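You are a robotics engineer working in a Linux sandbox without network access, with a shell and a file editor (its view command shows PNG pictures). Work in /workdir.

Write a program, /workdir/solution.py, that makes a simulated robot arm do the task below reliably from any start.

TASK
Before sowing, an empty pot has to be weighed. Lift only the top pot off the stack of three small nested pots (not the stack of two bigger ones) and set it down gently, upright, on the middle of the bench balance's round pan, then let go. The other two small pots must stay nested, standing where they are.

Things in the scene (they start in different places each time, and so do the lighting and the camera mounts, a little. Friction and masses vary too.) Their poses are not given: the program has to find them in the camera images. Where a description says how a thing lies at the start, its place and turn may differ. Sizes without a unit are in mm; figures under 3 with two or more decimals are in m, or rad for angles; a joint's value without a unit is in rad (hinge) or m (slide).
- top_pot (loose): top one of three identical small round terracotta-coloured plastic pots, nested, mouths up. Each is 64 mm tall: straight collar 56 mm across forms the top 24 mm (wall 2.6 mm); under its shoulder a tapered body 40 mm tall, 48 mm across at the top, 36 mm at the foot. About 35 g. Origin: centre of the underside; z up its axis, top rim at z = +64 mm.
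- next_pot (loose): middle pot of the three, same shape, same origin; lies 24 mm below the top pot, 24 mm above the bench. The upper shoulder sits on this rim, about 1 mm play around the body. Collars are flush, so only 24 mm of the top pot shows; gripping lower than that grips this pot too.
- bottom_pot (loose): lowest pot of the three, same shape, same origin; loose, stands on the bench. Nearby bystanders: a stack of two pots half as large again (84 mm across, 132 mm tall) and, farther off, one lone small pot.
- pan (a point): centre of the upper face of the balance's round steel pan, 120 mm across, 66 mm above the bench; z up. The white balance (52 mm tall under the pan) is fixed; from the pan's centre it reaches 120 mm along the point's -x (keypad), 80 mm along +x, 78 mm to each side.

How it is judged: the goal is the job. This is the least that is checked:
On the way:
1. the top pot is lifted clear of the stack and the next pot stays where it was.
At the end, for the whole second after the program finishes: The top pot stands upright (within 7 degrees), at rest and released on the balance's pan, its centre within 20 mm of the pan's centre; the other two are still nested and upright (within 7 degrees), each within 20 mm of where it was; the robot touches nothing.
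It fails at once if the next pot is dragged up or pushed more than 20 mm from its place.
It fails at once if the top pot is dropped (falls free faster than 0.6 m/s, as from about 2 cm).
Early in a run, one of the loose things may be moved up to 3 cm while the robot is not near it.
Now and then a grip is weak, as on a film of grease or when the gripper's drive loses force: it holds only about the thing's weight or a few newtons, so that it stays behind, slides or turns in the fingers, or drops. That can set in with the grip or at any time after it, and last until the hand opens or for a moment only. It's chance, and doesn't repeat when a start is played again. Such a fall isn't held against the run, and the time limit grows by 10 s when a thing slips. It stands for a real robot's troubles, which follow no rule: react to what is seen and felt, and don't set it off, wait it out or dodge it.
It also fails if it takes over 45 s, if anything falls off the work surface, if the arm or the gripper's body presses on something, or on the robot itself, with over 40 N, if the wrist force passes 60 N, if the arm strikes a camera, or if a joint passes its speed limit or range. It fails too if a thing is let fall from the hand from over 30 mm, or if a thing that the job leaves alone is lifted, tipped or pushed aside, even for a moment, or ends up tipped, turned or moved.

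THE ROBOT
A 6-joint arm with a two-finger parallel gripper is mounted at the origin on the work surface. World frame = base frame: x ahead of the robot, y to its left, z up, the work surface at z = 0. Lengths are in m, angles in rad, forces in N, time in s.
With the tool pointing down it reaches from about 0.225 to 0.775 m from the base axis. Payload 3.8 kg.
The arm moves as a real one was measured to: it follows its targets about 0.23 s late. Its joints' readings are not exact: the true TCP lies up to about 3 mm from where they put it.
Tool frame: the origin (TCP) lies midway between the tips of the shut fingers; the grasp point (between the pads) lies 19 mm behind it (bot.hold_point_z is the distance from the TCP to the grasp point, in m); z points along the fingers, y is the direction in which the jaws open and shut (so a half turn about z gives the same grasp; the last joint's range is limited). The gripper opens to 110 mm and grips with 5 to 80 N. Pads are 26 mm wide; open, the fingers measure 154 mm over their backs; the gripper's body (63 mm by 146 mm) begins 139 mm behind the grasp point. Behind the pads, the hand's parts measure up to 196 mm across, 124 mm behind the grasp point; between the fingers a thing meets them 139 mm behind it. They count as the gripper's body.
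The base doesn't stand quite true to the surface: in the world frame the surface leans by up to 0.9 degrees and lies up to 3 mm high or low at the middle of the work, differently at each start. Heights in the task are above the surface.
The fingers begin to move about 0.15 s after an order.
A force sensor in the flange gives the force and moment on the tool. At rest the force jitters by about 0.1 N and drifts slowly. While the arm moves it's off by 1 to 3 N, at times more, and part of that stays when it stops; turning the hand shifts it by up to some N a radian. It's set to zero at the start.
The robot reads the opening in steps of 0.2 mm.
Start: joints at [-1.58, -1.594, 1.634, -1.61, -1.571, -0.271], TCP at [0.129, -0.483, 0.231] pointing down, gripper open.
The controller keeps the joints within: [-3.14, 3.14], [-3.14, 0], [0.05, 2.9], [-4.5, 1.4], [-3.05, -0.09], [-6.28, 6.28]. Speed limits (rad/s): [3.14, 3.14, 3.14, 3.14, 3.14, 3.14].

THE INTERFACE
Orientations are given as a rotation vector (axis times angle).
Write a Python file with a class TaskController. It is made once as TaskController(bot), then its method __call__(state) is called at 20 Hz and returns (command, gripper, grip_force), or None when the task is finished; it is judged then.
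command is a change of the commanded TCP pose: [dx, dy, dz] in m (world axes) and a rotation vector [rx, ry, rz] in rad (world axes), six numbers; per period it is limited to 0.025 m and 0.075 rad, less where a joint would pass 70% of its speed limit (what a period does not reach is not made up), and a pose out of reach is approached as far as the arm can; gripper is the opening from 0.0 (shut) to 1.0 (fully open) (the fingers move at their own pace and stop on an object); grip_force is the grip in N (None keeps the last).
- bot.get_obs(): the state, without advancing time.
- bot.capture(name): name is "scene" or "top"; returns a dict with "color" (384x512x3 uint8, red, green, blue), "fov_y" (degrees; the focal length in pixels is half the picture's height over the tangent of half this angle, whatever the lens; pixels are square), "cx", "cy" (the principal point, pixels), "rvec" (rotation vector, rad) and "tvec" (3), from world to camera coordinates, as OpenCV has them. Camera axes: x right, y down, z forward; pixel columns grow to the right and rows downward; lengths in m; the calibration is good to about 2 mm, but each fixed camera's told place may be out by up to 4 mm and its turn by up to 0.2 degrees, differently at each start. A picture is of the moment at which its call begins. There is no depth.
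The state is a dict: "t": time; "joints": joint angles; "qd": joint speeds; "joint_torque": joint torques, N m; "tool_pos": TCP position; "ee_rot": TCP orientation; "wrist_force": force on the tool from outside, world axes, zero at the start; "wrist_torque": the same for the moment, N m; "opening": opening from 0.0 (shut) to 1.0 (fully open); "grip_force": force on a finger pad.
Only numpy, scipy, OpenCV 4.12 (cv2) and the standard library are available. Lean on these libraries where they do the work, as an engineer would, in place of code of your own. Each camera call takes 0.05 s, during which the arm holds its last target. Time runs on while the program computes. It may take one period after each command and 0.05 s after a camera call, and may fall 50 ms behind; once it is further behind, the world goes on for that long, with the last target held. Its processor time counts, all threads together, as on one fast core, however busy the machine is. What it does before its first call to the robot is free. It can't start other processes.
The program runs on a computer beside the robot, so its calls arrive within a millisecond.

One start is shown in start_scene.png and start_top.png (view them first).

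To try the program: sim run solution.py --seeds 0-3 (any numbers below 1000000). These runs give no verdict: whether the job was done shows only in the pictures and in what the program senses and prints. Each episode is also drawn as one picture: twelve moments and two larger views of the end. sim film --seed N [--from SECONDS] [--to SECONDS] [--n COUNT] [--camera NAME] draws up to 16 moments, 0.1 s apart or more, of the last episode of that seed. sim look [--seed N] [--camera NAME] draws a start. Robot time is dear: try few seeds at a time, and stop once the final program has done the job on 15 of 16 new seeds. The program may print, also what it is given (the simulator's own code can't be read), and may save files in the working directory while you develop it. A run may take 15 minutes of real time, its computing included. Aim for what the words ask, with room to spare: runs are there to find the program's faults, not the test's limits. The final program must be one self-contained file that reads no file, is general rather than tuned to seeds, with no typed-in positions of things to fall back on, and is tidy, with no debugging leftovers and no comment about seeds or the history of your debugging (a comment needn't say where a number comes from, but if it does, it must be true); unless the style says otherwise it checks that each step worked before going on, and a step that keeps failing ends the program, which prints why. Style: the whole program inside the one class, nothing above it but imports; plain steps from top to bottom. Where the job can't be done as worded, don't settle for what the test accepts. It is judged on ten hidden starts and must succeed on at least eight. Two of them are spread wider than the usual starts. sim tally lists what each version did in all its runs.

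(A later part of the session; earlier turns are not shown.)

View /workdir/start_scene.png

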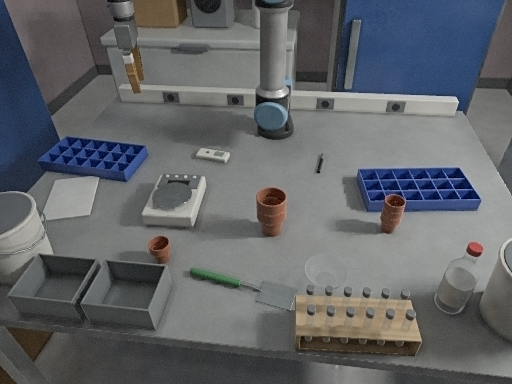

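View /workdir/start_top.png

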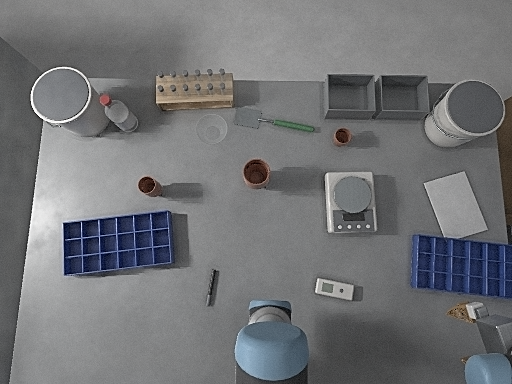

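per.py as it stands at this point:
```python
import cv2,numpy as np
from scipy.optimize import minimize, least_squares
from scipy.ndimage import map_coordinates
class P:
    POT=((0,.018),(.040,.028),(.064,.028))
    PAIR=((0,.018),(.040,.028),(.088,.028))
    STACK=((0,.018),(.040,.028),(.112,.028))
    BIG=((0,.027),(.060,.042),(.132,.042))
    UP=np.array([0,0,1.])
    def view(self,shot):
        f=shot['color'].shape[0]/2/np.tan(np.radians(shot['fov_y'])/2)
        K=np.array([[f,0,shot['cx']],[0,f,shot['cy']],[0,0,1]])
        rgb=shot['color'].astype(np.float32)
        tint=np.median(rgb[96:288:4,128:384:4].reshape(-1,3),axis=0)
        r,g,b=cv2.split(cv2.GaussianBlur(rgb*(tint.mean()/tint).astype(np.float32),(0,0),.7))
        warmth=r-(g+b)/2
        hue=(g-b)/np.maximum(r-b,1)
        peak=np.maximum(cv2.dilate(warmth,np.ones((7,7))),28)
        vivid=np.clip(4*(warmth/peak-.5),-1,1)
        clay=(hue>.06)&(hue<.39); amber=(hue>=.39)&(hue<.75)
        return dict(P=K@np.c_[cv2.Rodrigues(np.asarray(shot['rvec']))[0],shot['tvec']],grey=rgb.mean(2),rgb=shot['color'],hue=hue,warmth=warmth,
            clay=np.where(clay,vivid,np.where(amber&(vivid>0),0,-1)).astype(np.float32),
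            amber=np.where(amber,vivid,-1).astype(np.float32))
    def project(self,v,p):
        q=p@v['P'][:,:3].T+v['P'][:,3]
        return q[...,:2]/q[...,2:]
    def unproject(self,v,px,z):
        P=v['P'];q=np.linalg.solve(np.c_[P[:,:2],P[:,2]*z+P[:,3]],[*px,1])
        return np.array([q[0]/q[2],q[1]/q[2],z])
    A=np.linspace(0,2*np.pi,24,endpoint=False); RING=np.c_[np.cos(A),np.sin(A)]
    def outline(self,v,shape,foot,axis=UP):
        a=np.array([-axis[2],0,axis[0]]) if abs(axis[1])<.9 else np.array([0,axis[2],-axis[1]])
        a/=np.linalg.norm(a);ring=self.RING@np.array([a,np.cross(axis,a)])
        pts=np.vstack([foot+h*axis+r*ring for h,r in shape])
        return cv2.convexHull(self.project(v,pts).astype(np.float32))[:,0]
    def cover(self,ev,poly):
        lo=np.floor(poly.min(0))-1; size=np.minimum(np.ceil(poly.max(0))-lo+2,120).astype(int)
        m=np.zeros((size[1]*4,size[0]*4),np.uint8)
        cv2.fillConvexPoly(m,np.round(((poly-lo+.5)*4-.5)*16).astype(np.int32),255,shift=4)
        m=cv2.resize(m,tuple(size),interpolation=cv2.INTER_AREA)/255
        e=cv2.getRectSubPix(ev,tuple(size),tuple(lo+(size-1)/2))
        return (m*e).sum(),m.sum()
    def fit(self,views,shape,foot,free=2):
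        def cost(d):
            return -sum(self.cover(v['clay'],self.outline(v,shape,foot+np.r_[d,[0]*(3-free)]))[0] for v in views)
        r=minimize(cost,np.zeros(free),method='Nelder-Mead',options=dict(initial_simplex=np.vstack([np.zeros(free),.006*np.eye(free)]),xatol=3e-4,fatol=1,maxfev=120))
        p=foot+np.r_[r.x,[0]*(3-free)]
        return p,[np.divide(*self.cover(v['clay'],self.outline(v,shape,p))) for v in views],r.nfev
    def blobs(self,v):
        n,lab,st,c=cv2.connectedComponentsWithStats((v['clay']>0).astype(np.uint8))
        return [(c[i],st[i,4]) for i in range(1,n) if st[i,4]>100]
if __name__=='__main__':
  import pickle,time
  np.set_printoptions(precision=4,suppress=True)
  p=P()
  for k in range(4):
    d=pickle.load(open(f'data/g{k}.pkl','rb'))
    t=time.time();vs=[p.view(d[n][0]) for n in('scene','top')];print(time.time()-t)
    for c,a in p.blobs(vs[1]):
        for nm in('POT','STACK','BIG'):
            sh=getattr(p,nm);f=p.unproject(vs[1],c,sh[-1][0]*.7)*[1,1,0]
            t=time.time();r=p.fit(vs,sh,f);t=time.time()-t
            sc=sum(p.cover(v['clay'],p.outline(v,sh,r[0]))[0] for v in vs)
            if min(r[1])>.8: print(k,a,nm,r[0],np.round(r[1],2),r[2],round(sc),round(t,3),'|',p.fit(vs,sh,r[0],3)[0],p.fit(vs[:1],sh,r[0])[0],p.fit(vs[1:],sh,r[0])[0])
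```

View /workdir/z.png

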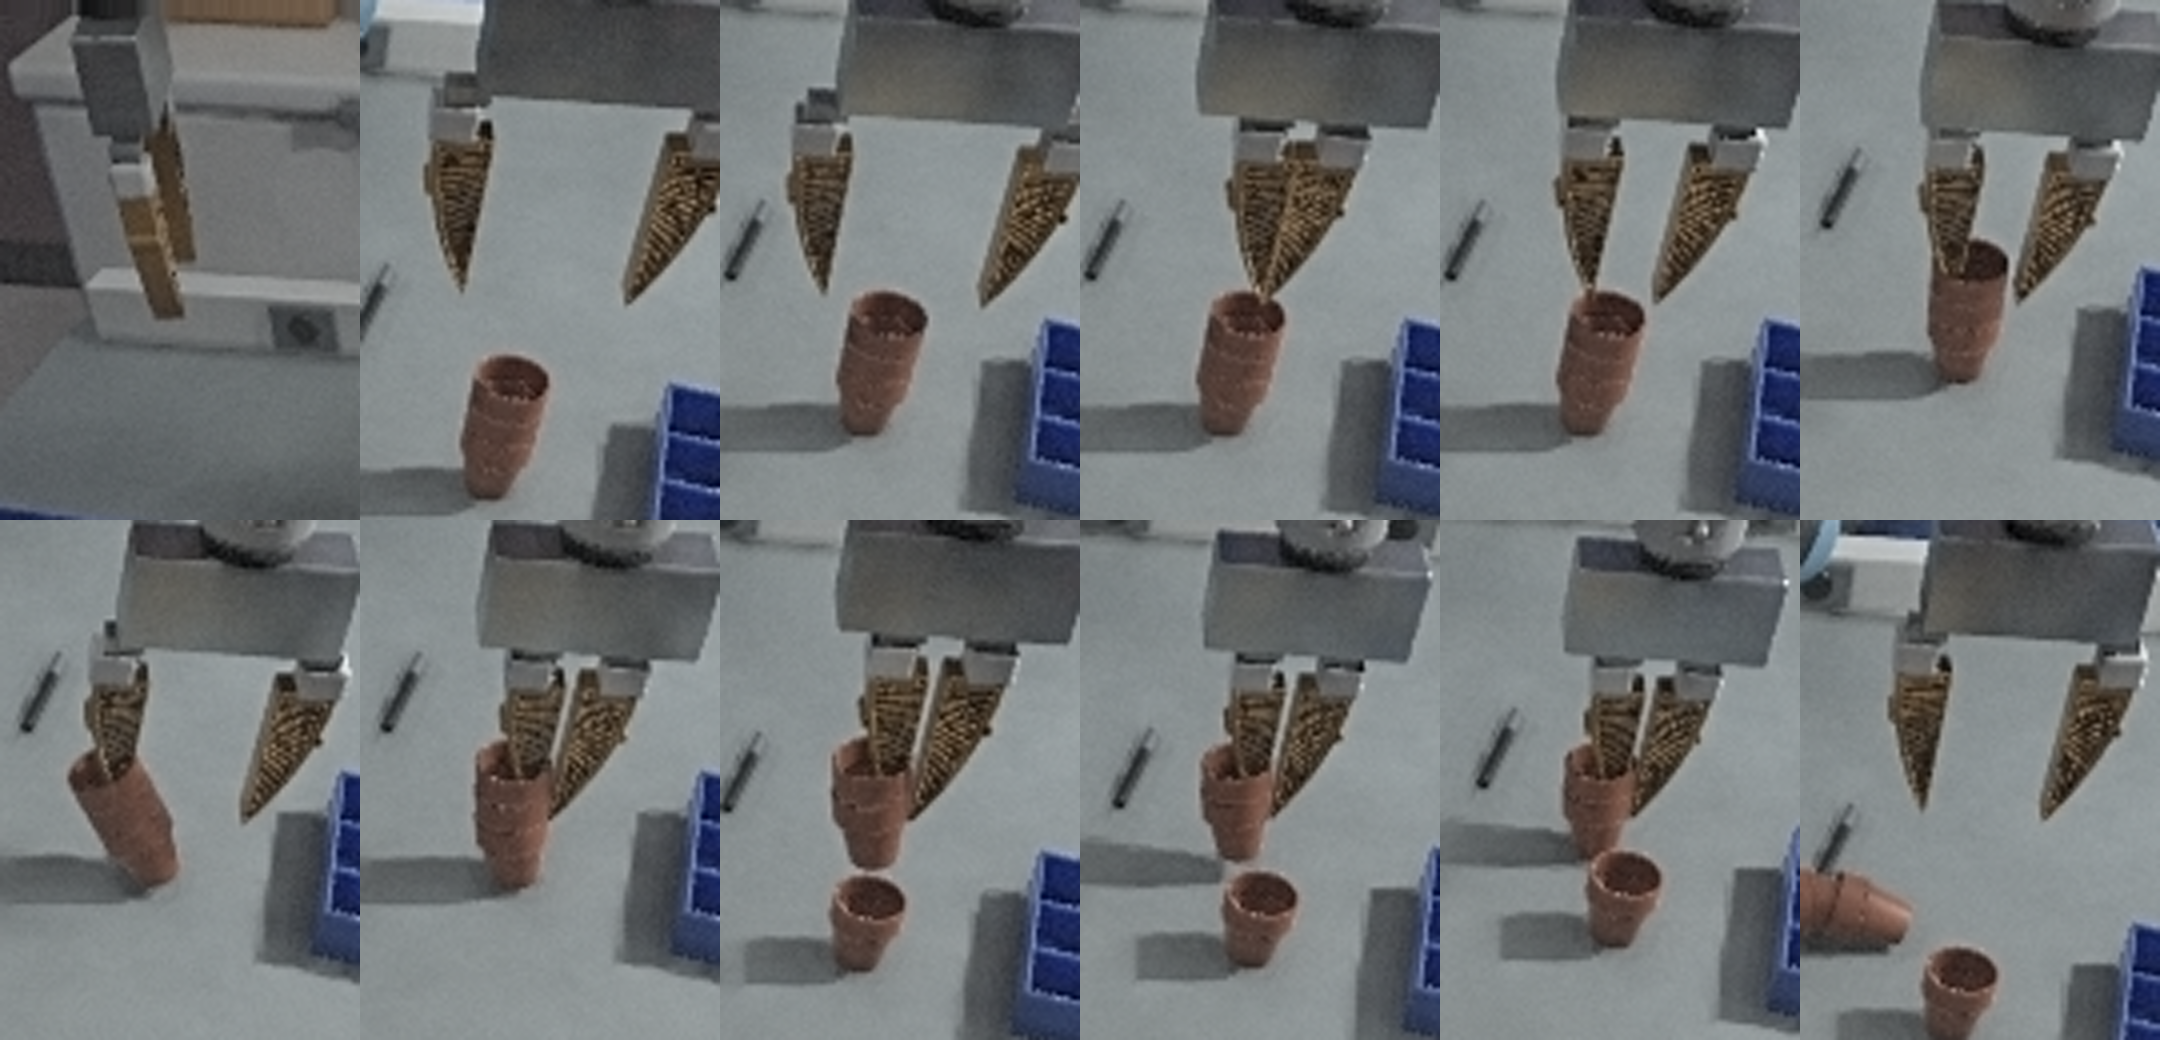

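```bash
cd /workdir; cp ex/e.pkl ex/e0.pkl; cat > c3.py <<'E'
from per import *
import pickle
from scipy.spatial.transform import Rotation as Rot
np.set_printoptions(precision=4,suppress=True,linewidth=200)
log,sh=pickle.load(open('ex/e0.pkl','rb'));p=P()
for n in('start','high','open'):
    print(p.fit([p.view(sh[n][0][0])],p.STACK,np.array([.44,.315,0]))[0])
def fingers(v,st,d):
    L,T,w0,w1,t0=d
    R=Rot.from_rotvec(st['ee_rot']);o=st['opening']*.055
    return [cv2.convexHull(p.project(v,st['tool_pos']+R.apply([[sx*w,s*(o+t),-z] for sx in(-1,1) for w,t,z in((w0,0,0),(w0,t0,0),(w1,0,L),(w1,T,L))])).astype(np.float32))[:,0] for s in(-1,1)]
V=[(p.view(sh[n][0][0]),sh[n][1]) for n in('high','open','end')]
def cost(x):
    return -sum(p.cover(v['amber'],f+x[:2])[0] for v,st in V for f in fingers(v,st,[*x[2:4]*.003,.013,.013,x[4]*.003]))
r=minimize(cost,[0,0,35,12,1],method='Powell');print(r.x[:2],r.x[2:]*3)
T=[]
for n in('start','high','open','end'):
    v,st=p.view(sh[n][0][0]),sh[n][1]
    d=[*r.x[2:4]*.003,.013,.013,r.x[4]*.003]
    q=minimize(lambda x:-sum(p.cover(v['amber'],f+x)[0] for f in fingers(v,st,d)),[0,0],method='Powell').x;print(n,q)
    im=cv2.resize(v['rgb'][...,::-1],None,fx=8,fy=8,interpolation=cv2.INTER_CUBIC)
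    m=cv2.resize(v['amber'],None,fx=8,fy=8)>0
    cv2.drawContours(im,cv2.findContours(m.astype(np.uint8),0,1)[0],-1,(255,0,0))
    for f in fingers(v,st,d): cv2.polylines(im,[((f+q+.5)*8-.5).astype(np.int32)],True,(0,255,0))
    T.append(cv2.getRectSubPix(im,(800,520),tuple(np.round(p.project(v,st['tool_pos'])*8+[50,-160]))))
cv2.imwrite('z.png',np.vstack([np.hstack(T[:2]),np.hstack(T[2:])]))
v=p.view(pickle.load(open('data/g1.pkl','rb'))['top'][0])
T=[]
for k,c in enumerate([(.52,.3),(.5,-.28),(.53,-.27),(.55,-.3)]):
    v=p.view(pickle.load(open(f'data/g{k}.pkl','rb'))['top'][0])
    H=np.c_[v['P'][:,:2],v['P'][:,2]*.055+v['P'][:,3]]@np.array([[.001,0,c[0]-.2],[0,.001,c[1]-.2],[0,0,1]])
    T.append(cv2.warpPerspective(v['rgb'],H,(400,400),flags=cv2.WARP_INVERSE_MAP|cv2.INTER_CUBIC))
cv2.imwrite('m.png',np.hstack(T)[...,::-1])
E
python3 c3.py
```

View /workdir/z.png

View /workdir/m.png

```text
[0.4311 0.3186 0.    ]
[0.4311 0.3184 0.    ]
[0.432  0.3182 0.    ]
[ 1.0964 -1.6516] [106.1453  41.2007   1.9005]
start [ 0.161  -1.7147]
high [ 1.0802 -1.5157]
open [ 1.1752 -1.6566]
end [ 1.1037 -1.9164]
```

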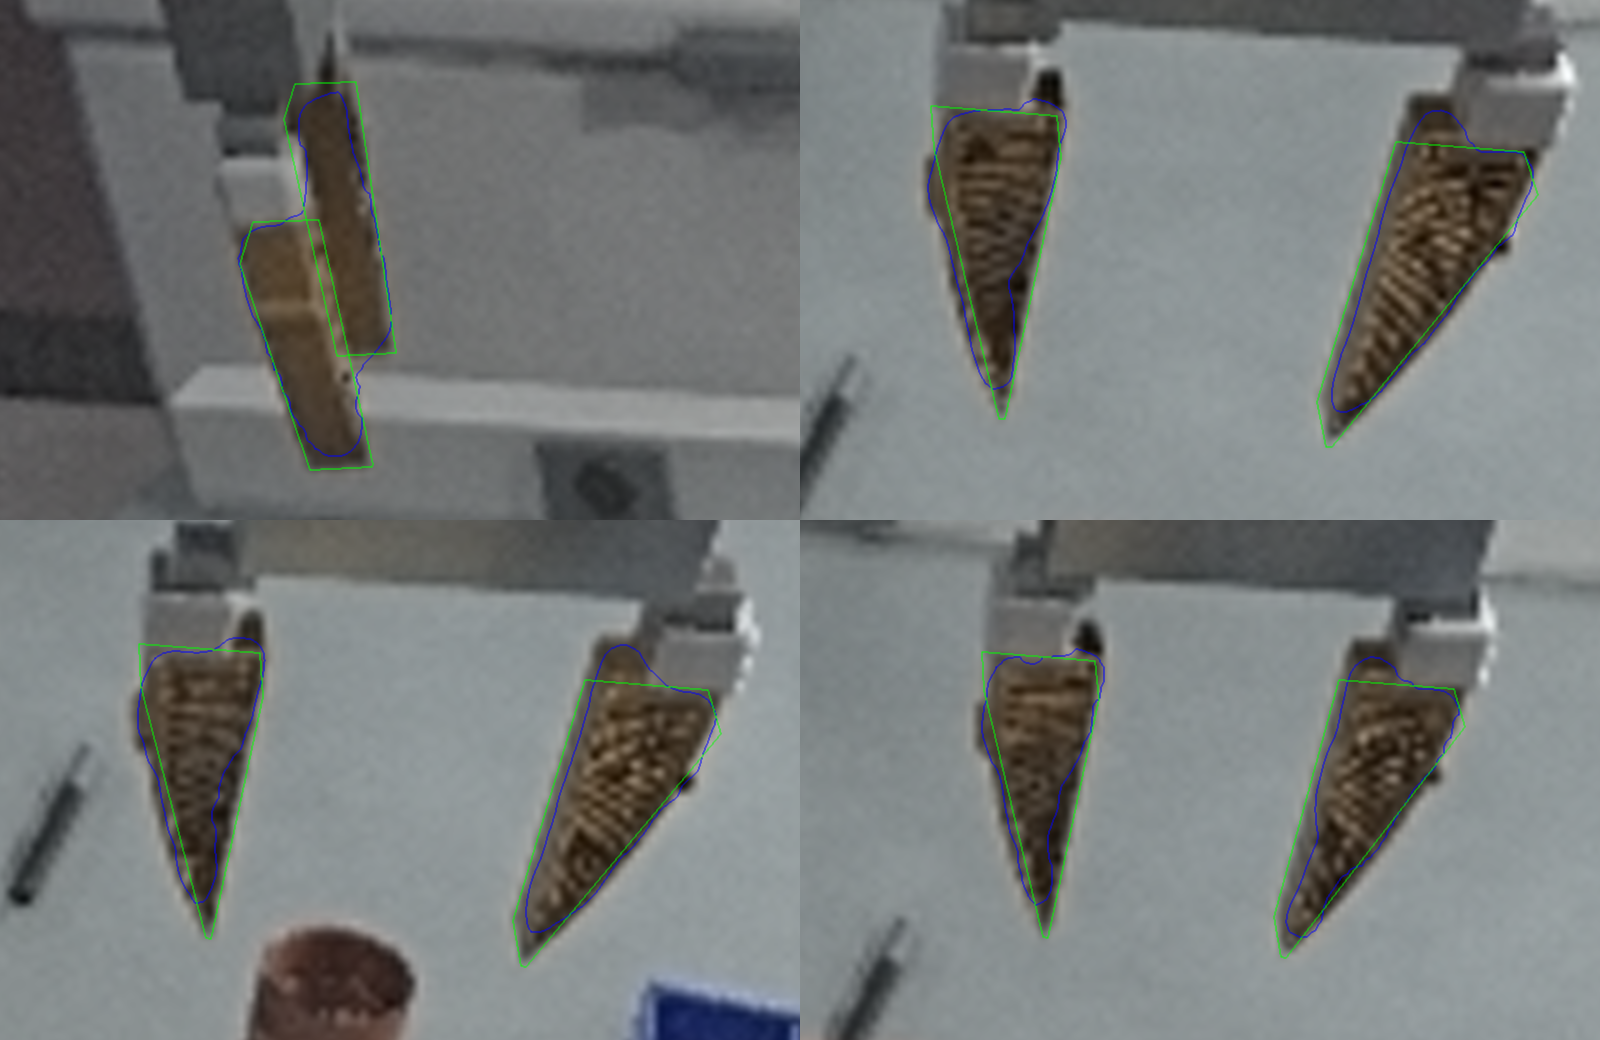

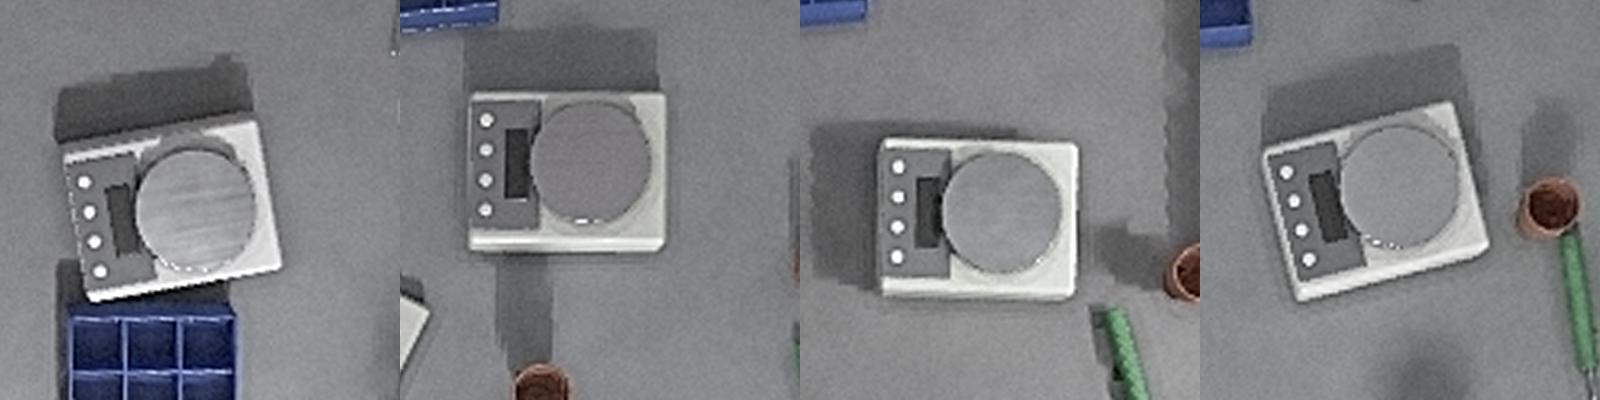

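```bash
cd /workdir; cat > solution.py <<'E'
import cv2
import numpy as np
from scipy.optimize import minimize
from scipy.spatial.transform import Rotation


class TaskController:
    """Takes the top pot off the small stack and stands it on the balance's pan.

    The steps are generators that yield one arm command per period; job() lists them.
    """

    PERIOD = 0.05
    UP = np.array([0.0, 0.0, 1.0])
    FULL_OPENING = 0.110
    GRIP_OPENING = 0.084
    GRIP_FORCE = 18.0
    GRIP_DEPTH = 0.016          # fingertips below the rim; the next pot begins at 0.024
    ATTEMPTS = 5

    # Outlines, as (height, radius) of the foot, the shoulder and the rim.
    POT = ((0.0, 0.018), (0.040, 0.028), (0.064, 0.028))
    PAIR = ((0.0, 0.018), (0.040, 0.028), (0.088, 0.028))
    STACK = ((0.0, 0.018), (0.040, 0.028), (0.112, 0.028))
    BIG = ((0.0, 0.027), (0.060, 0.042), (0.132, 0.042))
    POT_HEIGHT = 0.064
    COLLAR_HEIGHT = 0.024
    LYING_SLOPE = np.arctan2(0.010, 0.040)      # of the axis of a pot on its foot and shoulder
    BALANCE_HEIGHT = 0.052
    PAN_HEIGHT = 0.066
    RING = np.array([[np.cos(a), np.sin(a)] for a in np.radians(np.arange(0, 360, 15))])

    def __init__(self, bot):
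        self.bot = bot
        self.state = None
        self.pos = self.rot = None              # the commanded TCP pose
        self.opening = self.FULL_OPENING
        self.shift = {"scene": np.zeros(2), "top": np.zeros(2)}     # camera corrections, pixels
        self.bench = 0.0                        # height of the bench beside the stack
        self.steps = self.job()

    def __call__(self, state):
        self.state = state
        if self.pos is None:
            self.pos, self.rot = np.array(state["tool_pos"]), Rotation.from_rotvec(state["ee_rot"])
        try:
            return next(self.steps), self.opening / self.FULL_OPENING, self.GRIP_FORCE
        except StopIteration:
            return None
        except RuntimeError as reason:
            print(f"Giving up: {reason}.")
            return None

    # ------------------------------------------------------------------ the job

    def job(self):
        self.survey()
        yield from self.feel_bench()
        yield from self.calibrate()
        foot, axis = self.top_of_stack(), self.UP
        for _ in range(self.ATTEMPTS):
            trouble = yield from self.grasp(foot, axis)
            trouble = trouble or (yield from self.lift())
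            trouble = trouble or (yield from self.carry())
            trouble = trouble or (yield from self.set_down())
            if not trouble:
                self.check_pair()
                print("Done: the pot stands on the pan.")
                return
            print(f"At {self.state['t']:.1f} s {trouble}.")
            foot, axis = yield from self.find_pot_again()
            if self.stands_on_pan(foot, axis):
                self.check_pair()
                print("Done: the pot stands on the pan.")
                return
        raise RuntimeError(f"the pot was not on the pan after {self.ATTEMPTS} attempts")

    def survey(self):
        """Finds the two stacks, the lone pot and the balance while the arm is out of the way."""
        for _ in range(3):
            views = self.first_views = [self.look("scene"), self.look("top")]
            big = self.find_standing(views, self.BIG, [])
            stack = self.find_standing(views, self.STACK, [(self.BIG, big)])
            lone = self.find_standing(views, self.POT, [(self.BIG, big), (self.STACK, stack)])
            self.pan, self.balance_turn = self.find_balance(views[1])
            if stack is not None and self.pan is not None:
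                self.stack = stack
                self.bystanders = [(s, f) for s, f in ((self.BIG, big), (self.POT, lone)) if f is not None]
                return
        raise RuntimeError("the stack of three small pots or the balance is not to be seen")

    def feel_bench(self):
        """Touches the bare bench beside the stack: the cameras give heights too roughly."""
        rot = self.hand_down(self.camera_bearing(self.stack))
        self.opening = 0.0
        for spot in self.bare_spots(rot)[:3]:
            yield from self.move(spot + 0.18 * self.UP, rot, settle=False)
            yield from self.move(spot + 0.018 * self.UP)
            height = yield from self.lower_until_touch(-0.018, speed=0.014)
            yield from self.move(spot + 0.15 * self.UP, settle=False)
            if height is not None and abs(height) < 0.014:
                self.bench = height
                return
        raise RuntimeError("the bench was not felt beside the stack")

    def calibrate(self):
        """Corrects the scene camera by the fingers, then the top camera by the stack."""
        scene, top = self.first_views
        self.opening = self.FULL_OPENING
        for height in (0.150, 0.175, 0.200):
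            yield from self.move(np.r_[self.stack[:2], self.bench + height])
            view = self.look("scene")
            shift, match = self.find_fingers(view)
            if match > 0.25:
                break
        else:
            raise RuntimeError("the fingers are not to be seen in the scene camera")
        self.shift["scene"] = shift
        stack, _ = self.fit([scene], self.STACK, np.r_[self.stack[:2], self.bench], self.bystanders)
        in_top, _ = self.fit([top], self.STACK, stack, self.bystanders)
        pan_pixel = self.project(top, np.r_[self.pan[:2], self.BALANCE_HEIGHT])
        middle = 0.08 * self.UP
        self.shift["top"] = self.project(top, in_top + middle) - self.project(top, stack + middle)
        under_pan = self.unproject(top, pan_pixel, self.bench + self.BALANCE_HEIGHT)
        self.pan = np.r_[under_pan[:2], self.bench + self.PAN_HEIGHT]
        self.bystanders = [(s, self.fit([scene, top], s, f, [(self.STACK, stack)], free_height=True)[0])
                           for s, f in self.bystanders]
        self.stack = stack
        if not self.see_whole_stack(view):
            raise RuntimeError("the stack is no longer to be seen")

    def grasp(self, foot, axis):
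        """Takes the pot by its collar. This and the next steps return what went wrong, if anything."""
        tcp, rot = self.choose_grasp(foot, axis)
        back = -rot.apply(self.UP)
        self.opening = self.GRIP_OPENING
        if np.linalg.norm((self.pos - tcp)[:2]) > 0.05:
            yield from self.move(tcp + back * (self.bench + 0.19 - tcp[2]) / back[2], rot, settle=False)
        yield from self.move(tcp + 0.036 * back, rot)
        if self.is_on_stack(foot):
            if not self.see_whole_stack(self.look("scene")):
                return "the stack was not seen under the hand"
            tcp, foot = tcp + self.top_of_stack() - foot, self.top_of_stack()
            yield from self.move(tcp + 0.036 * back, settle=np.linalg.norm(tcp + 0.036 * back - self.pos) > 0.004)
        if not (yield from self.move(tcp, speed=0.06, stop=self.bump_guard())):
            return "the fingers met something on the way down"
        yield from self.move_fingers(0.050)
        self.opening = 0.0
        yield from self.wait(0.35)
        if not self.holding():
            return "the fingers did not close on the collar"
        self.held_foot, self.held_axis = rot.inv().apply(foot - tcp), rot.inv().apply(axis)
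        return None

    def lift(self):
        """Draws the pot straight up, slowly at first, until its foot is well above the pair's rim."""
        foot = self.pos + self.rot.apply(self.held_foot)
        rise = max(self.bench + 0.115 - foot[2], 0.03)
        yield from self.move(self.pos + rise * self.UP, speed=0.08, stop=self.lost)
        return "the pot slipped while being lifted" if self.lost() else None

    def carry(self):
        """Brings the pot upright over the pan, keeping wide of the taller pots."""
        rot = self.choose_upright_hand()
        goal = self.pan + 0.045 * self.UP - rot.apply(self.held_foot)
        if (rot * self.rot.inv()).magnitude() > 0.1 and self.rot.apply(self.held_axis)[2] < 0.9:
            yield from self.move(np.r_[self.pos[:2], self.bench + 0.22], stop=self.lost, settle=False)
            yield from self.move(np.r_[goal[:2], self.pos[2]], rot, stop=self.lost, settle=False)
            bow = 0.0
        else:
            bow, room = self.choose_bow(goal)
            if room < 0.10:
                yield from self.move(self.pos + 0.05 * self.UP, stop=self.lost, settle=False)
                yield from self.move(np.r_[goal[:2], self.pos[2]], rot, stop=self.lost, settle=False)
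                bow = 0.0
        yield from self.move(goal, rot, speed=0.3, bow=bow, stop=self.lost)
        return "the pot slipped while being carried" if self.lost() else None

    def set_down(self):
        """Lowers the pot until the pan is felt, lets go, backs off and looks at the result."""
        foot = self.pos + self.rot.apply(self.held_foot)
        sag = self.sag_in_hand(foot)
        level = self.pos[2] - foot[2] + self.pan[2]
        doubt = 0.005 + 0.016 * np.linalg.norm((self.pan - self.stack)[:2])     # the bench leans
        yield from self.move(np.r_[self.pos[:2], level + sag + doubt], speed=0.06, stop=self.lost)
        # A pot that slides up between the fingers is never felt, but stands by the lowest height.
        yield from self.lower_until_touch(level - doubt - 0.003, speed=0.009)
        if self.lost():
            return "the pot slipped while being set down"
        self.opening = self.measured_opening()
        yield from self.move_fingers(self.GRIP_OPENING)
        yield from self.wait(0.3)
        yield from self.move(self.pos - 0.07 * self.rot.apply(self.UP), speed=0.15)
        foot, match = self.fit([self.look("scene")], self.POT, self.pan, self.standing_things())
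        if match < 0.45 or not self.stands_on_pan(foot, self.UP):
            return "the pot was not seen on the middle of the pan"
        return None

    def find_pot_again(self):
        """Lets go, and returns the foot and the axis of the pot wherever it has come to rest."""
        self.opening = self.FULL_OPENING if self.lost() else self.GRIP_OPENING
        yield from self.wait(0.3)
        yield from self.move(np.r_[self.pos[:2], max(self.pos[2], self.bench + 0.17)])
        if np.linalg.norm((self.pos - self.stack)[:2]) < 0.03 and self.see_whole_stack(self.look("scene")):
            return self.top_of_stack(), self.UP
        bearing = np.arctan2(self.pos[1], self.pos[0])
        aside = bearing - np.copysign(0.9, bearing)
        if abs(aside) < 0.75:
            aside = np.copysign(max(abs(bearing) + 0.65, 0.9), bearing)
        lookout = np.array([0.38 * np.cos(aside), 0.38 * np.sin(aside), 0.24])
        yield from self.move(self.pos + 0.03 * self.UP, settle=False)
        yield from self.move(lookout, self.hand_down(aside), settle=False)
        before = None
        for _ in range(12):
            yield from self.wait(0.25)
            found = self.find_loose_pot([self.look("scene"), self.look("top")])
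            if found and before and np.linalg.norm(found[0] - before[0]) < 0.005:
                return found
            before = found
        raise RuntimeError("the pot is not to be seen at rest anywhere")

    def check_pair(self):
        foot, match = self.fit([self.look("scene")], self.PAIR, self.stack, self.bystanders)
        if match < 0.4 or np.linalg.norm(foot - self.stack) > 0.015:
            raise RuntimeError("the pot is on the pan, but the other two are not seen where they stood")

    # ------------------------------------------------------------------ planning

    def top_of_stack(self):
        return self.stack + 2 * self.COLLAR_HEIGHT * self.UP

    def is_on_stack(self, foot):
        return np.linalg.norm(foot - self.top_of_stack()) < 0.015

    def stands_on_pan(self, foot, axis):
        offset = foot - self.pan
        return axis[2] > 0.99 and np.linalg.norm(offset[:2]) < 0.014 and abs(offset[2]) < 0.02

    def standing_things(self):
        return self.bystanders + [(self.PAIR, self.stack)]

    def camera_bearing(self, point):
        """Direction from a point to the scene camera; jaws set across it are seen side by side."""
        camera = self.first_views[0]["place"]
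        return np.arctan2(camera[1] - point[1], camera[0] - point[0])

    def hand_down(self, bearing):
        """The hand pointing down, jaws across the bearing: the nearer of the two such turns."""
        turns = [Rotation.from_euler("xz", [np.pi, bearing + half]) for half in (0, np.pi)]
        return min(turns, key=lambda rot: (rot * self.rot.inv()).magnitude())

    def room_for_hand(self, tcp, rot, opening, things):
        """Least distance from the hand to the given pots and to the balance."""
        points = [[x * width, y * (opening / 2 + part * (0.006 + 0.34 * back)), -back]
                  for back, width in ((0, 0.013), (0.035, 0.013), (0.07, 0.013), (0.11, 0.013), (0.15, 0.032))
                  for x in (-1, 0, 1) for y in (-1, 1) for part in (0, 1)]
        points = tcp + rot.apply(points)
        x, y, z = Rotation.from_euler("z", -self.balance_turn).apply(points - self.pan).T
        gaps = [np.max([np.abs(x + 0.020) - 0.100, np.abs(y) - 0.078, z + 0.010], axis=0)]
        for shape, foot in things:
            height, radius = shape[-1]
            offset = points - foot
            gaps.append(np.maximum(np.hypot(offset[:, 0], offset[:, 1]) - radius, offset[:, 2] - height))
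        return np.min(gaps)

    def bare_spots(self, rot):
        """Spots on the robot's side of the stack where the top camera shows plain bench, best first."""
        top = self.first_views[1]
        inward = np.arctan2(-self.stack[1], -self.stack[0])
        ranked = []
        for distance in (0.095, 0.12, 0.15):
            for turn in np.radians(np.arange(-80, 81, 20)):
                spot = self.stack + distance * np.array([np.cos(inward + turn), np.sin(inward + turn), 0])
                room = self.room_for_hand(spot, rot, 0.0, self.bystanders + [(self.STACK, self.stack)])
                if room > 0.045 and np.hypot(*spot[:2]) > 0.26:
                    patch = cv2.getRectSubPix(top["colour"], (15, 15), tuple(self.project(top, spot)))
                    clutter = patch.std() + 0.2 * abs(patch.mean() - top["bench_grey"])
                    ranked.append((clutter + 100 * distance + abs(turn), spot))
        return [spot for _, spot in sorted(ranked, key=lambda entry: entry[0])]

    def choose_grasp(self, foot, axis):
        """TCP pose for the collar: from above if the pot stands, leaning toward its mouth if it lies."""
        rim = foot + self.POT_HEIGHT * axis
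        if axis[2] > 0.9:
            turns = np.radians([0, 15, -15, 30, -30, 45, -45, 60, -60, 75, -75, 90])
            poses = [(rim - self.GRIP_DEPTH * axis, self.hand_down(self.camera_bearing(foot) + t)) for t in turns]
        elif axis[2] > -0.5:
            down = self.hand_down(np.arctan2(axis[1], axis[0]))
            hinge = np.cross(self.UP, axis) / np.hypot(*axis[:2])
            rots = [Rotation.from_rotvec(lean * hinge) * down for lean in np.radians([30, 20, 10])]
            poses = [(rim - 0.5 * self.COLLAR_HEIGHT * axis + 0.010 * r.apply(self.UP), r) for r in rots]
            poses = [(p, r) for p, r in poses if 0.25 < np.hypot(*(p - 0.33 * r.apply(self.UP))[:2]) < 0.76]
        else:
            raise RuntimeError("the pot has landed upside down")
        things = self.bystanders if self.is_on_stack(foot) else self.standing_things()
        rooms = [min(self.room_for_hand(p, r, self.GRIP_OPENING, things), 0.02) for p, r in poses]
        if not poses or max(rooms) < 0.002:
            raise RuntimeError("there is no room for the fingers beside the pot")
        return poses[int(np.argmax(rooms))]

    def choose_upright_hand(self):
        """Hand orientation that holds the pot upright on the pan; a leaning hand leans sideways."""
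        axis = self.rot.apply(self.held_axis)
        if axis[2] > 0.9:
            return self.hand_down(self.camera_bearing(self.pan))
        righted = Rotation.align_vectors([self.UP], [axis])[0] * self.rot
        fingers = righted.apply(self.UP)
        turn = np.arctan2(self.pan[1], self.pan[0]) - np.arctan2(fingers[1], fingers[0])
        rots = [Rotation.from_euler("z", turn + side) * righted for side in (np.pi / 2, -np.pi / 2)]

        def merit(rot):
            room = self.room_for_hand(self.pan - rot.apply(self.held_foot), rot, self.GRIP_OPENING,
                                      self.standing_things())
            return min(room, 0.03) - 0.002 * (rot * self.rot.inv()).magnitude()
        return max(rots, key=merit)

    def choose_bow(self, goal):
        """How far to bow the way toward the base to pass the big stack, and the distance that leaves."""
        tall = [foot[:2] for shape, foot in self.bystanders if shape is self.BIG]
        options = []
        for bow in np.arange(0, 0.26, 0.025):
            way = self.path(goal, np.linspace(0, 1, 40), bow)[:, :2]
            if bow == 0 or np.linalg.norm(way, axis=1).min() > 0.30:
                options.append((bow, min([0.15] + [np.linalg.norm(way - foot, axis=1).min() for foot in tall])))
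        return max(options, key=lambda option: option[1] - 0.02 * option[0])

    # ------------------------------------------------------------------ moving and feeling

    def step_to(self, pos, rot):
        command = np.r_[pos - self.pos, (rot * self.rot.inv()).as_rotvec()]
        self.pos, self.rot = pos, rot
        return command

    def wait(self, seconds):
        for _ in range(round(seconds / self.PERIOD)):
            yield np.zeros(6)

    def path(self, goal, shares, bow=0.0):
        """Points on the way to the goal, which swings round the base."""
        ends = np.array([[np.hypot(p[0], p[1]), np.arctan2(p[1], p[0]), p[2]] for p in (self.pos, goal)])
        radius, bearing, height = (ends[0] + np.outer(shares, ends[1] - ends[0])).T
        radius = radius - bow * np.sin(np.pi * shares)
        return np.c_[radius * np.cos(bearing), radius * np.sin(bearing), height]

    def move(self, goal, rot=None, speed=0.45, bow=0.0, settle=True, stop=lambda: False):
        """A smooth move with the given top speed. Returns False if stop() cut it short."""
        start = self.rot
        turn = np.zeros(3) if rot is None else (rot * start.inv()).as_rotvec()
        length = np.linalg.norm(np.diff(self.path(goal, np.linspace(0, 1, 20), bow), axis=0), axis=1).sum()
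        seconds = max(1.5 * length / speed, 1.5 * np.linalg.norm(turn) / 1.2, np.sqrt(6 * length / 2.0))
        clock = np.linspace(0, 1, int(seconds / self.PERIOD) + 2)[1:]
        shares = clock * clock * (3 - 2 * clock)
        for share, pos in zip(shares, self.path(goal, shares, bow)):
            if stop():
                yield from self.halt()
                return False
            yield self.step_to(pos, Rotation.from_rotvec(share * turn) * start)
        if not settle:
            return True
        for _ in range(30):
            if stop():
                yield from self.halt()
                return False
            if np.linalg.norm(self.state["tool_pos"] - self.pos) < 0.0008:
                return True
            yield np.zeros(6)
        raise RuntimeError("the arm does not reach its target")

    def halt(self):
        """Takes the target back to where the lagging arm is."""
        offset = self.state["tool_pos"] - self.pos
        count = int(np.linalg.norm(offset) / 0.02) + 1
        for _ in range(count):
            yield self.step_to(self.pos + offset / count, self.rot)

    def move_fingers(self, opening):
        """Moves the fingers slowly, so that they don't knock the light pots."""
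        for self.opening in np.linspace(self.opening, opening, int(abs(opening - self.opening) / 0.003) + 2):
            yield np.zeros(6)

    def lower_until_touch(self, lowest, speed):
        """Creeps down. Returns the TCP height at a contact that lasts when the arm stops, or None."""
        free = [self.state["wrist_force"][2]]
        while self.state["tool_pos"][2] > lowest:
            unloaded = np.median(free[-12:])
            if self.state["wrist_force"][2] - unloaded > 2.0:
                height = self.state["tool_pos"][2]
                yield self.step_to(np.r_[self.pos[:2], height - 0.0003], self.rot)
                yield from self.wait(0.3)
                if self.state["wrist_force"][2] - unloaded > 1.5:
                    return height
            free.append(self.state["wrist_force"][2])
            yield self.step_to(self.pos - speed * self.PERIOD * self.UP, self.rot)
        yield from self.halt()
        return None

    def bump_guard(self):
        unloaded = np.array(self.state["wrist_force"])
        return lambda: np.linalg.norm(self.state["wrist_force"] - unloaded) > 7.0

    def measured_opening(self):
        return self.state["opening"] * self.FULL_OPENING

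    def holding(self):
        return 0.050 < self.measured_opening() < 0.062

    def lost(self):
        return self.measured_opening() < 0.040

    # ------------------------------------------------------------------ seeing

    def look(self, name):
        """A picture with its projection, and maps from -1 (no) to 1 (yes) of pot and finger colour."""
        shot = self.bot.capture(name)
        colour = shot["color"].astype(np.float32)
        focal = colour.shape[0] / 2 / np.tan(np.radians(shot["fov_y"]) / 2)
        lens = np.array([[focal, 0, shot["cx"]], [0, focal, shot["cy"]], [0, 0, 1]])
        turn = Rotation.from_rotvec(shot["rvec"]).as_matrix()
        tint = np.median(colour[96:288:4, 128:384:4].reshape(-1, 3), axis=0)    # the grey bench
        colour *= tint.mean() / tint
        red, green, blue = cv2.split(cv2.GaussianBlur(colour, (0, 0), 0.7))
        warmth = red - (green + blue) / 2
        hue = (green - blue) / np.maximum(red - blue, 1)
        # Colour is blurred in the pictures: an edge lies where it has fallen to half.
        peak = np.maximum(cv2.dilate(warmth, np.ones((7, 7))), 22)
        vivid = np.clip(4 * (warmth / peak - 0.5), -1, 1)
        finger = np.where((hue >= 0.38) & (hue < 0.8), vivid, -1)
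        pot = np.where((hue > 0.06) & (hue < 0.38), vivid, np.where(finger > 0, 0, -1))
        return {"name": name, "projection": lens @ np.c_[turn, shot["tvec"]], "place": -turn.T @ shot["tvec"],
                "colour": colour, "bench_grey": tint.mean(),
                "pot": pot.astype(np.float32), "finger": finger.astype(np.float32)}

    def project(self, view, points):
        image = points @ view["projection"][:, :3].T + view["projection"][:, 3]
        return image[..., :2] / image[..., 2:] + self.shift[view["name"]]

    def level_to_image(self, view, height):
        matrix = view["projection"]
        return np.c_[matrix[:, :2], matrix[:, 2] * height + matrix[:, 3]]

    def unproject(self, view, pixel, height):
        point = np.linalg.solve(self.level_to_image(view, height), np.r_[pixel - self.shift[view["name"]], 1])
        return np.r_[point[:2] / point[2], height]

    def hull(self, view, points):
        return cv2.convexHull(self.project(view, points).astype(np.float32))[:, 0]

    def outline(self, view, shape, foot, axis=UP):
        bearing = np.arctan2(axis[1], axis[0])
        cos, sin = np.cos(bearing), np.sin(bearing)
        ring = self.RING @ [[-sin, cos, 0], [axis[2] * cos, axis[2] * sin, -np.hypot(axis[0], axis[1])]]
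        return self.hull(view, np.vstack([foot + height * axis + radius * ring for height, radius in shape]))

    @staticmethod
    def covered(evidence, polygon):
        """Sum of a map within a polygon, drawn finer than the pixels, and the polygon's area."""
        corner = np.floor(polygon.min(axis=0)) - 1
        size = np.minimum(np.ceil(polygon.max(axis=0)) - corner + 2, 150).astype(int)
        mask = np.zeros(4 * size[::-1], np.uint8)
        cv2.fillConvexPoly(mask, np.round(64 * (polygon - corner) + 24).astype(np.int32), 255, shift=4)
        mask = cv2.resize(mask, tuple(size), interpolation=cv2.INTER_AREA) / 255
        patch = cv2.getRectSubPix(evidence, tuple(size), tuple(corner + (size - 1) / 2))
        return np.array([(mask * patch).sum(), mask.sum()])

    @staticmethod
    def climb(score, steps):
        """The offset from zero that scores highest, searched with the given first steps."""
        start = np.zeros(len(steps))
        options = {"initial_simplex": np.vstack([start, np.eye(len(steps))]), "xatol": 0.04, "fatol": 1.0,
                   "maxfev": 50 * len(steps)}
        return steps * minimize(lambda x: -score(x * steps), start, method="Nelder-Mead", options=options).x

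    def without(self, views, things):
        """The views with known pots blanked, so that they count neither for nor against a fit."""
        views = [dict(view, pot=view["pot"].copy()) for view in views]
        for view in views:
            for shape, foot in things:
                if foot is not None:
                    mask = np.zeros(view["pot"].shape, np.uint8)
                    cv2.fillConvexPoly(mask, np.round(self.outline(view, shape, foot)).astype(np.int32), 1)
                    near = cv2.dilate(mask, np.ones((5, 5))) > 0
                    view["pot"][near & (view["pot"] > 0)] = 0
        return views

    def agreement(self, views, shape, foot, axis=UP):
        return sum(self.covered(view["pot"], self.outline(view, shape, foot, axis)) for view in views)

    def fit(self, views, shape, foot, others, free_height=False):
        """Moves a standing shape onto the pot colour. Returns its foot and the match, 1 at best."""
        views = self.without(views, others)
        free = np.eye(3)[:3 if free_height else 2]
        foot = foot + self.climb(lambda d: self.agreement(views, shape, foot + d @ free)[0],
                                 np.full(len(free), 0.008)) @ free
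        return foot, np.divide(*self.agreement(views, shape, foot))

    @staticmethod
    def pot_patches(view, radius):
        """Middles of the patches of pot colour that hold a circle of this radius, in pixels."""
        depth = cv2.distanceTransform((view["pot"] > 0).astype(np.uint8), cv2.DIST_L2, 5)
        return cv2.connectedComponentsWithStats((depth > radius).astype(np.uint8))[3][1:]

    def find_standing(self, views, shape, known):
        """Foot of the best match for a shape standing on the bench, or None."""
        views = self.without(views, known)
        feet = [self.unproject(views[1], pixel, 0.7 * shape[-1][0]) * [1, 1, 0]
                for pixel in self.pot_patches(views[1], 5)]
        fits = [self.fit(views, shape, foot, []) for foot in feet if np.hypot(*foot[:2]) < 1.0]
        foot, match = max(fits, key=lambda entry: entry[1], default=(None, 0))
        return foot if match > 0.45 else None

    def see_whole_stack(self, view):
        """Finds the stack anew near its last place. True if it is three pots high."""
        views = self.without([view], self.bystanders)
        offsets = [np.array([x, y, 0]) for x in (-0.025, 0, 0.025) for y in (-0.025, 0, 0.025)]
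        start = self.stack + max(offsets, key=lambda d: self.agreement(views, self.STACK, self.stack + d)[0])
        stack, match = self.fit(views, self.STACK, start, [])
        pair, _ = self.fit(views, self.PAIR, start, [])
        whole = match > 0.4 and self.agreement(views, self.STACK, stack)[0] > self.agreement(views, self.PAIR, pair)[0]
        if whole:
            self.stack = stack
        return whole

    def sag_in_hand(self, foot):
        """How far the pot hangs lower than where it was gripped."""
        views = self.without([self.look("scene")], self.standing_things())
        sags = np.arange(0, self.GRIP_DEPTH + 0.004, 0.001)
        return max(sags, key=lambda sag: self.agreement(views, self.POT, foot - sag * self.UP)[0])

    def find_loose_pot(self, views):
        """Foot and axis of the one pot not accounted for, standing, lying or upside down; or None."""
        self.stack, _ = self.fit(views, self.PAIR, self.stack, self.bystanders)
        views = self.without(views, self.standing_things())
        half = self.POT_HEIGHT / 2

        def direction(slope, bearing):
            return np.array([np.cos(slope) * np.cos(bearing), np.cos(slope) * np.sin(bearing), np.sin(slope)])

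        def score(middle, axis):
            return self.agreement(views, self.POT, middle - half * axis, axis)[0]

        middles = [self.unproject(views[1], pixel, self.bench + height)
                   for pixel in self.pot_patches(views[1], 3) for height in np.arange(0.03, 0.13, 0.02)]
        middles = [m for m in middles if np.hypot(*m[:2]) < 0.9] + [self.top_of_stack() + half * self.UP]
        start = max(middles, key=lambda middle: score(middle, self.UP))
        poses = []
        for axis in (self.UP, -self.UP):
            poses.append((start + self.climb(lambda d: score(start + d, axis), np.full(3, 0.006)), axis))
        for bearing in np.radians([0, 90, 180, 270]):
            d = self.climb(lambda d: score(start + d[:3], direction(self.LYING_SLOPE, bearing + d[3])),
                           np.array([0.006, 0.006, 0.006, 0.5]))
            poses.append((start + d[:3], direction(self.LYING_SLOPE, bearing + d[3])))
        middle, axis = max(poses, key=lambda pose: score(*pose))
        return (middle - half * axis, axis) if score(middle, axis) > 100 else None

    def find_fingers(self, view):
        """Pixels from where the two wedge-shaped fingers should appear to where they do, and the match."""
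        rot = Rotation.from_rotvec(self.state["ee_rot"])
        wedge = ((0.0, 0.0), (0.002, 0.0), (0.0, -0.106), (0.041, -0.106))
        hulls = [self.hull(view, self.state["tool_pos"] + rot.apply(
            [[x, side * (self.measured_opening() / 2 + y), z] for x in (-0.013, 0.013) for y, z in wedge]))
            for side in (-1, 1)]

        def agreement(shift):
            return sum(self.covered(view["finger"], hull + shift) for hull in hulls)
        shift = self.climb(lambda shift: agreement(shift)[0], np.array([2.0, 2.0]))
        return shift, np.divide(*agreement(shift))

    def find_balance(self, view):
        """Centre of the pan and turn of the balance, by matching a drawing of its top; or Nones."""
        drawing = np.full((281, 281), 110, np.float32)      # 1 mm a pixel, the pan in the middle
        for x0, x1, y, grey in ((-120, 80, 78, 210), (-115, -50, 65, 100), (-84, -55, 35, 45)):
            drawing[140 - y:141 + y, 140 + x0:141 + x1] = grey
        for y in (-45, -15, 15, 45):
            cv2.circle(drawing, (140 - 102, 140 + y), 7, 220, -1)
        cv2.circle(drawing, (140, 140), 60, 140, -1)
        grey = view["colour"].mean(axis=2)

        def search(centre, reach, step, turns):
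            to_world = np.array([[step, 0, centre[0] - reach[0]], [0, step, centre[1] - reach[1]], [0, 0, 1]])
            plan = cv2.warpPerspective(grey, self.level_to_image(view, self.BALANCE_HEIGHT) @ to_world,
                                       tuple(int(2 * r / step) for r in reach), borderMode=cv2.BORDER_REPLICATE,
                                       flags=cv2.INTER_LINEAR | cv2.WARP_INVERSE_MAP)
            blurred, half, found = cv2.GaussianBlur(drawing, (0, 0), 2.5), round(0.13 / step), []
            for turn in turns:
                warp = cv2.getRotationMatrix2D((140, 140), -turn, 0.001 / step)
                warp[:, 2] += half - 140
                template = cv2.warpAffine(blurred, warp, (2 * half + 1,) * 2, borderValue=110)
                _, match, _, corner = cv2.minMaxLoc(cv2.matchTemplate(plan, template, cv2.TM_CCOEFF_NORMED))
                found.append((match, turn, tuple((to_world @ [corner[0] + half, corner[1] + half, 1])[:2])))
            return max(found)

        _, turn, centre = search((0.5, 0.0), (0.45, 0.75), 0.005, np.arange(0.0, 360, 10))
        match, turn, centre = search(centre, (0.15, 0.15), 0.002, turn + np.arange(-8.0, 8.1, 1))
        return (np.r_[centre, self.PAN_HEIGHT], np.radians(turn)) if match > 0.45 else (None, None)
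E
cat > off.py <<'E'
import pickle,cv2,numpy as np,time,glob
from solution import TaskController as T
from scipy.spatial.transform import Rotation
np.set_printoptions(precision=4,suppress=True,linewidth=200)
class B:
    def __init__(s,d): s.d=d
    def capture(s,n): return s.d[n][0]
ds=[pickle.load(open(f'data/g{k}.pkl','rb')) for k in range(4)]
tiles=[]
mm=cv2.minMaxLoc
for d in ds:
    c=T(B(d));t=time.process_time();c.survey();print(time.process_time()-t,c.stack,c.pan,c.balance_turn,[f for s,f in c.bystanders])
    c.rot=Rotation.from_rotvec(d['st']['ee_rot']);print(c.bare_spots(c.hand_down(0))[:2])
for s in range(0,16):
    d=ds[0]
    if s>=4: d={'top':[dict(d['top'][0],color=cv2.imread(f'pics/look_{s}.png')[...,::-1].copy())]}
    else: d=ds[s]
    c=T(B(d));v=c.look('top');L=[]
    def spy(x):
        r=mm(x);L.append(r[1]);return r
    cv2.minMaxLoc=spy
    p,t=c.find_balance(v);print(s,p,t,np.max(L[:36]),np.max(L[36:]),len(c.pot_patches(v,5)))
    im=cv2.resize(d['top'][0]['color'][...,::-1],None,fx=4,fy=4,interpolation=cv2.INTER_CUBIC)
    o=(c.project(v,p+np.c_[c.RING*.06,np.zeros(24)])+.5)*4-.5
    cv2.polylines(im,[np.round(o).astype(np.int32)],True,(0,255,0));tiles.append(cv2.getRectSubPix(im,(300,300),tuple(o.mean(0))))
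cv2.imwrite('z.png',np.vstack([np.hstack(tiles[i*4:i*4+4]) for i in range(4)]))
E
python3 off.py
```

View /workdir/z.png

```text
0.14763805399999996 [ 0.5739 -0.3271  0.    ] [0.513 0.305 0.066] 6.09119908946021 [array([ 0.5388, -0.009 ,  0.    ]), array([ 0.7536, -0.181 ,  0.    ])]
[array([ 0.4556, -0.3069,  0.    ]), array([ 0.4558, -0.3486,  0.    ])]
0.15148471399999996 [ 0.4379 -0.0811  0.    ] [ 0.488 -0.31   0.066] 0.03490658503988659 [array([0.5183, 0.2822, 0.    ]), array([ 0.7285, -0.2192,  0.    ])]
[array([ 0.32  , -0.0593,  0.    ]), array([ 0.3087, -0.005 ,  0.    ])]
0.154016127 [0.6186 0.0885 0.    ] [ 0.53  -0.253  0.066] 0.03490658503988659 [array([0.5718, 0.2368, 0.    ]), array([ 0.7348, -0.201 ,  0.    ])]
[array([ 0.5185, -0.0232,  0.    ]), array([ 0.5628, -0.0507,  0.    ])]
0.14450235200000017 [0.4531 0.3149 0.    ] [ 0.546 -0.307  0.066] 6.03883921190038 [array([0.553, 0.055, 0.   ]), array([ 0.6927, -0.2931,  0.    ])]
[array([0.337 , 0.2843, 0.    ]), array([0.3666, 0.1924, 0.    ])]
0 [0.513 0.305 0.066] 6.09119908946021 0.6342986226081848 0.6524158716201782 3
1 [ 0.488 -0.31   0.066] 0.03490658503988659 0.6492328643798828 0.6908422708511353 3
2 [ 0.53  -0.253  0.066] 0.03490658503988659 0.7375562191009521 0.7548891305923462 3
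3 [ 0.546 -0.307  0.066] 6.03883921190038 0.6595844030380249 0.7284124493598938 3
4 [0.565 0.275 0.066] -0.017453292519943295 0.5744056701660156 0.5739913582801819 3
5 [ 0.517 -0.008  0.066] 6.19591884457987 0.5724515914916992 0.6803632378578186 3
6 [0.593 0.01  0.066] 0.19198621771937624 0.7066516280174255 0.7117159962654114 3
7 [ 0.545 -0.294  0.066] 6.19591884457987 0.5982365012168884 0.6976363658905029 3
8 [0.59  0.    0.066] 6.161012259539984 0.6178981065750122 0.6836080551147461 3
9 [ 0.582 -0.31   0.066] 6.126105674500097 0.7163887023925781 0.7325537204742432 3
10 [ 0.597 -0.309  0.066] -0.06981317007977318 0.6413799524307251 0.7302517294883728 3
11 [0.515 0.005 0.066] 0.03490658503988659 0.6398054361343384 0.6638234853744507 3
12 [ 0.512 -0.261  0.066] 0.05235987755982989 0.6798216700553894 0.7373237609863281 3
13 [ 0.585 -0.278  0.066] 0.20943951023931956 0.722244143486023 0.7436164021492004 3
14 [ 0.587 -0.305  0.066] 6.073745796940266 0.6843001842498779 0.7247045040130615 3
15 [ 0.575 -0.042  0.066] 0.17453292519943295 0.7002612352371216 0.7229089140892029 3
```

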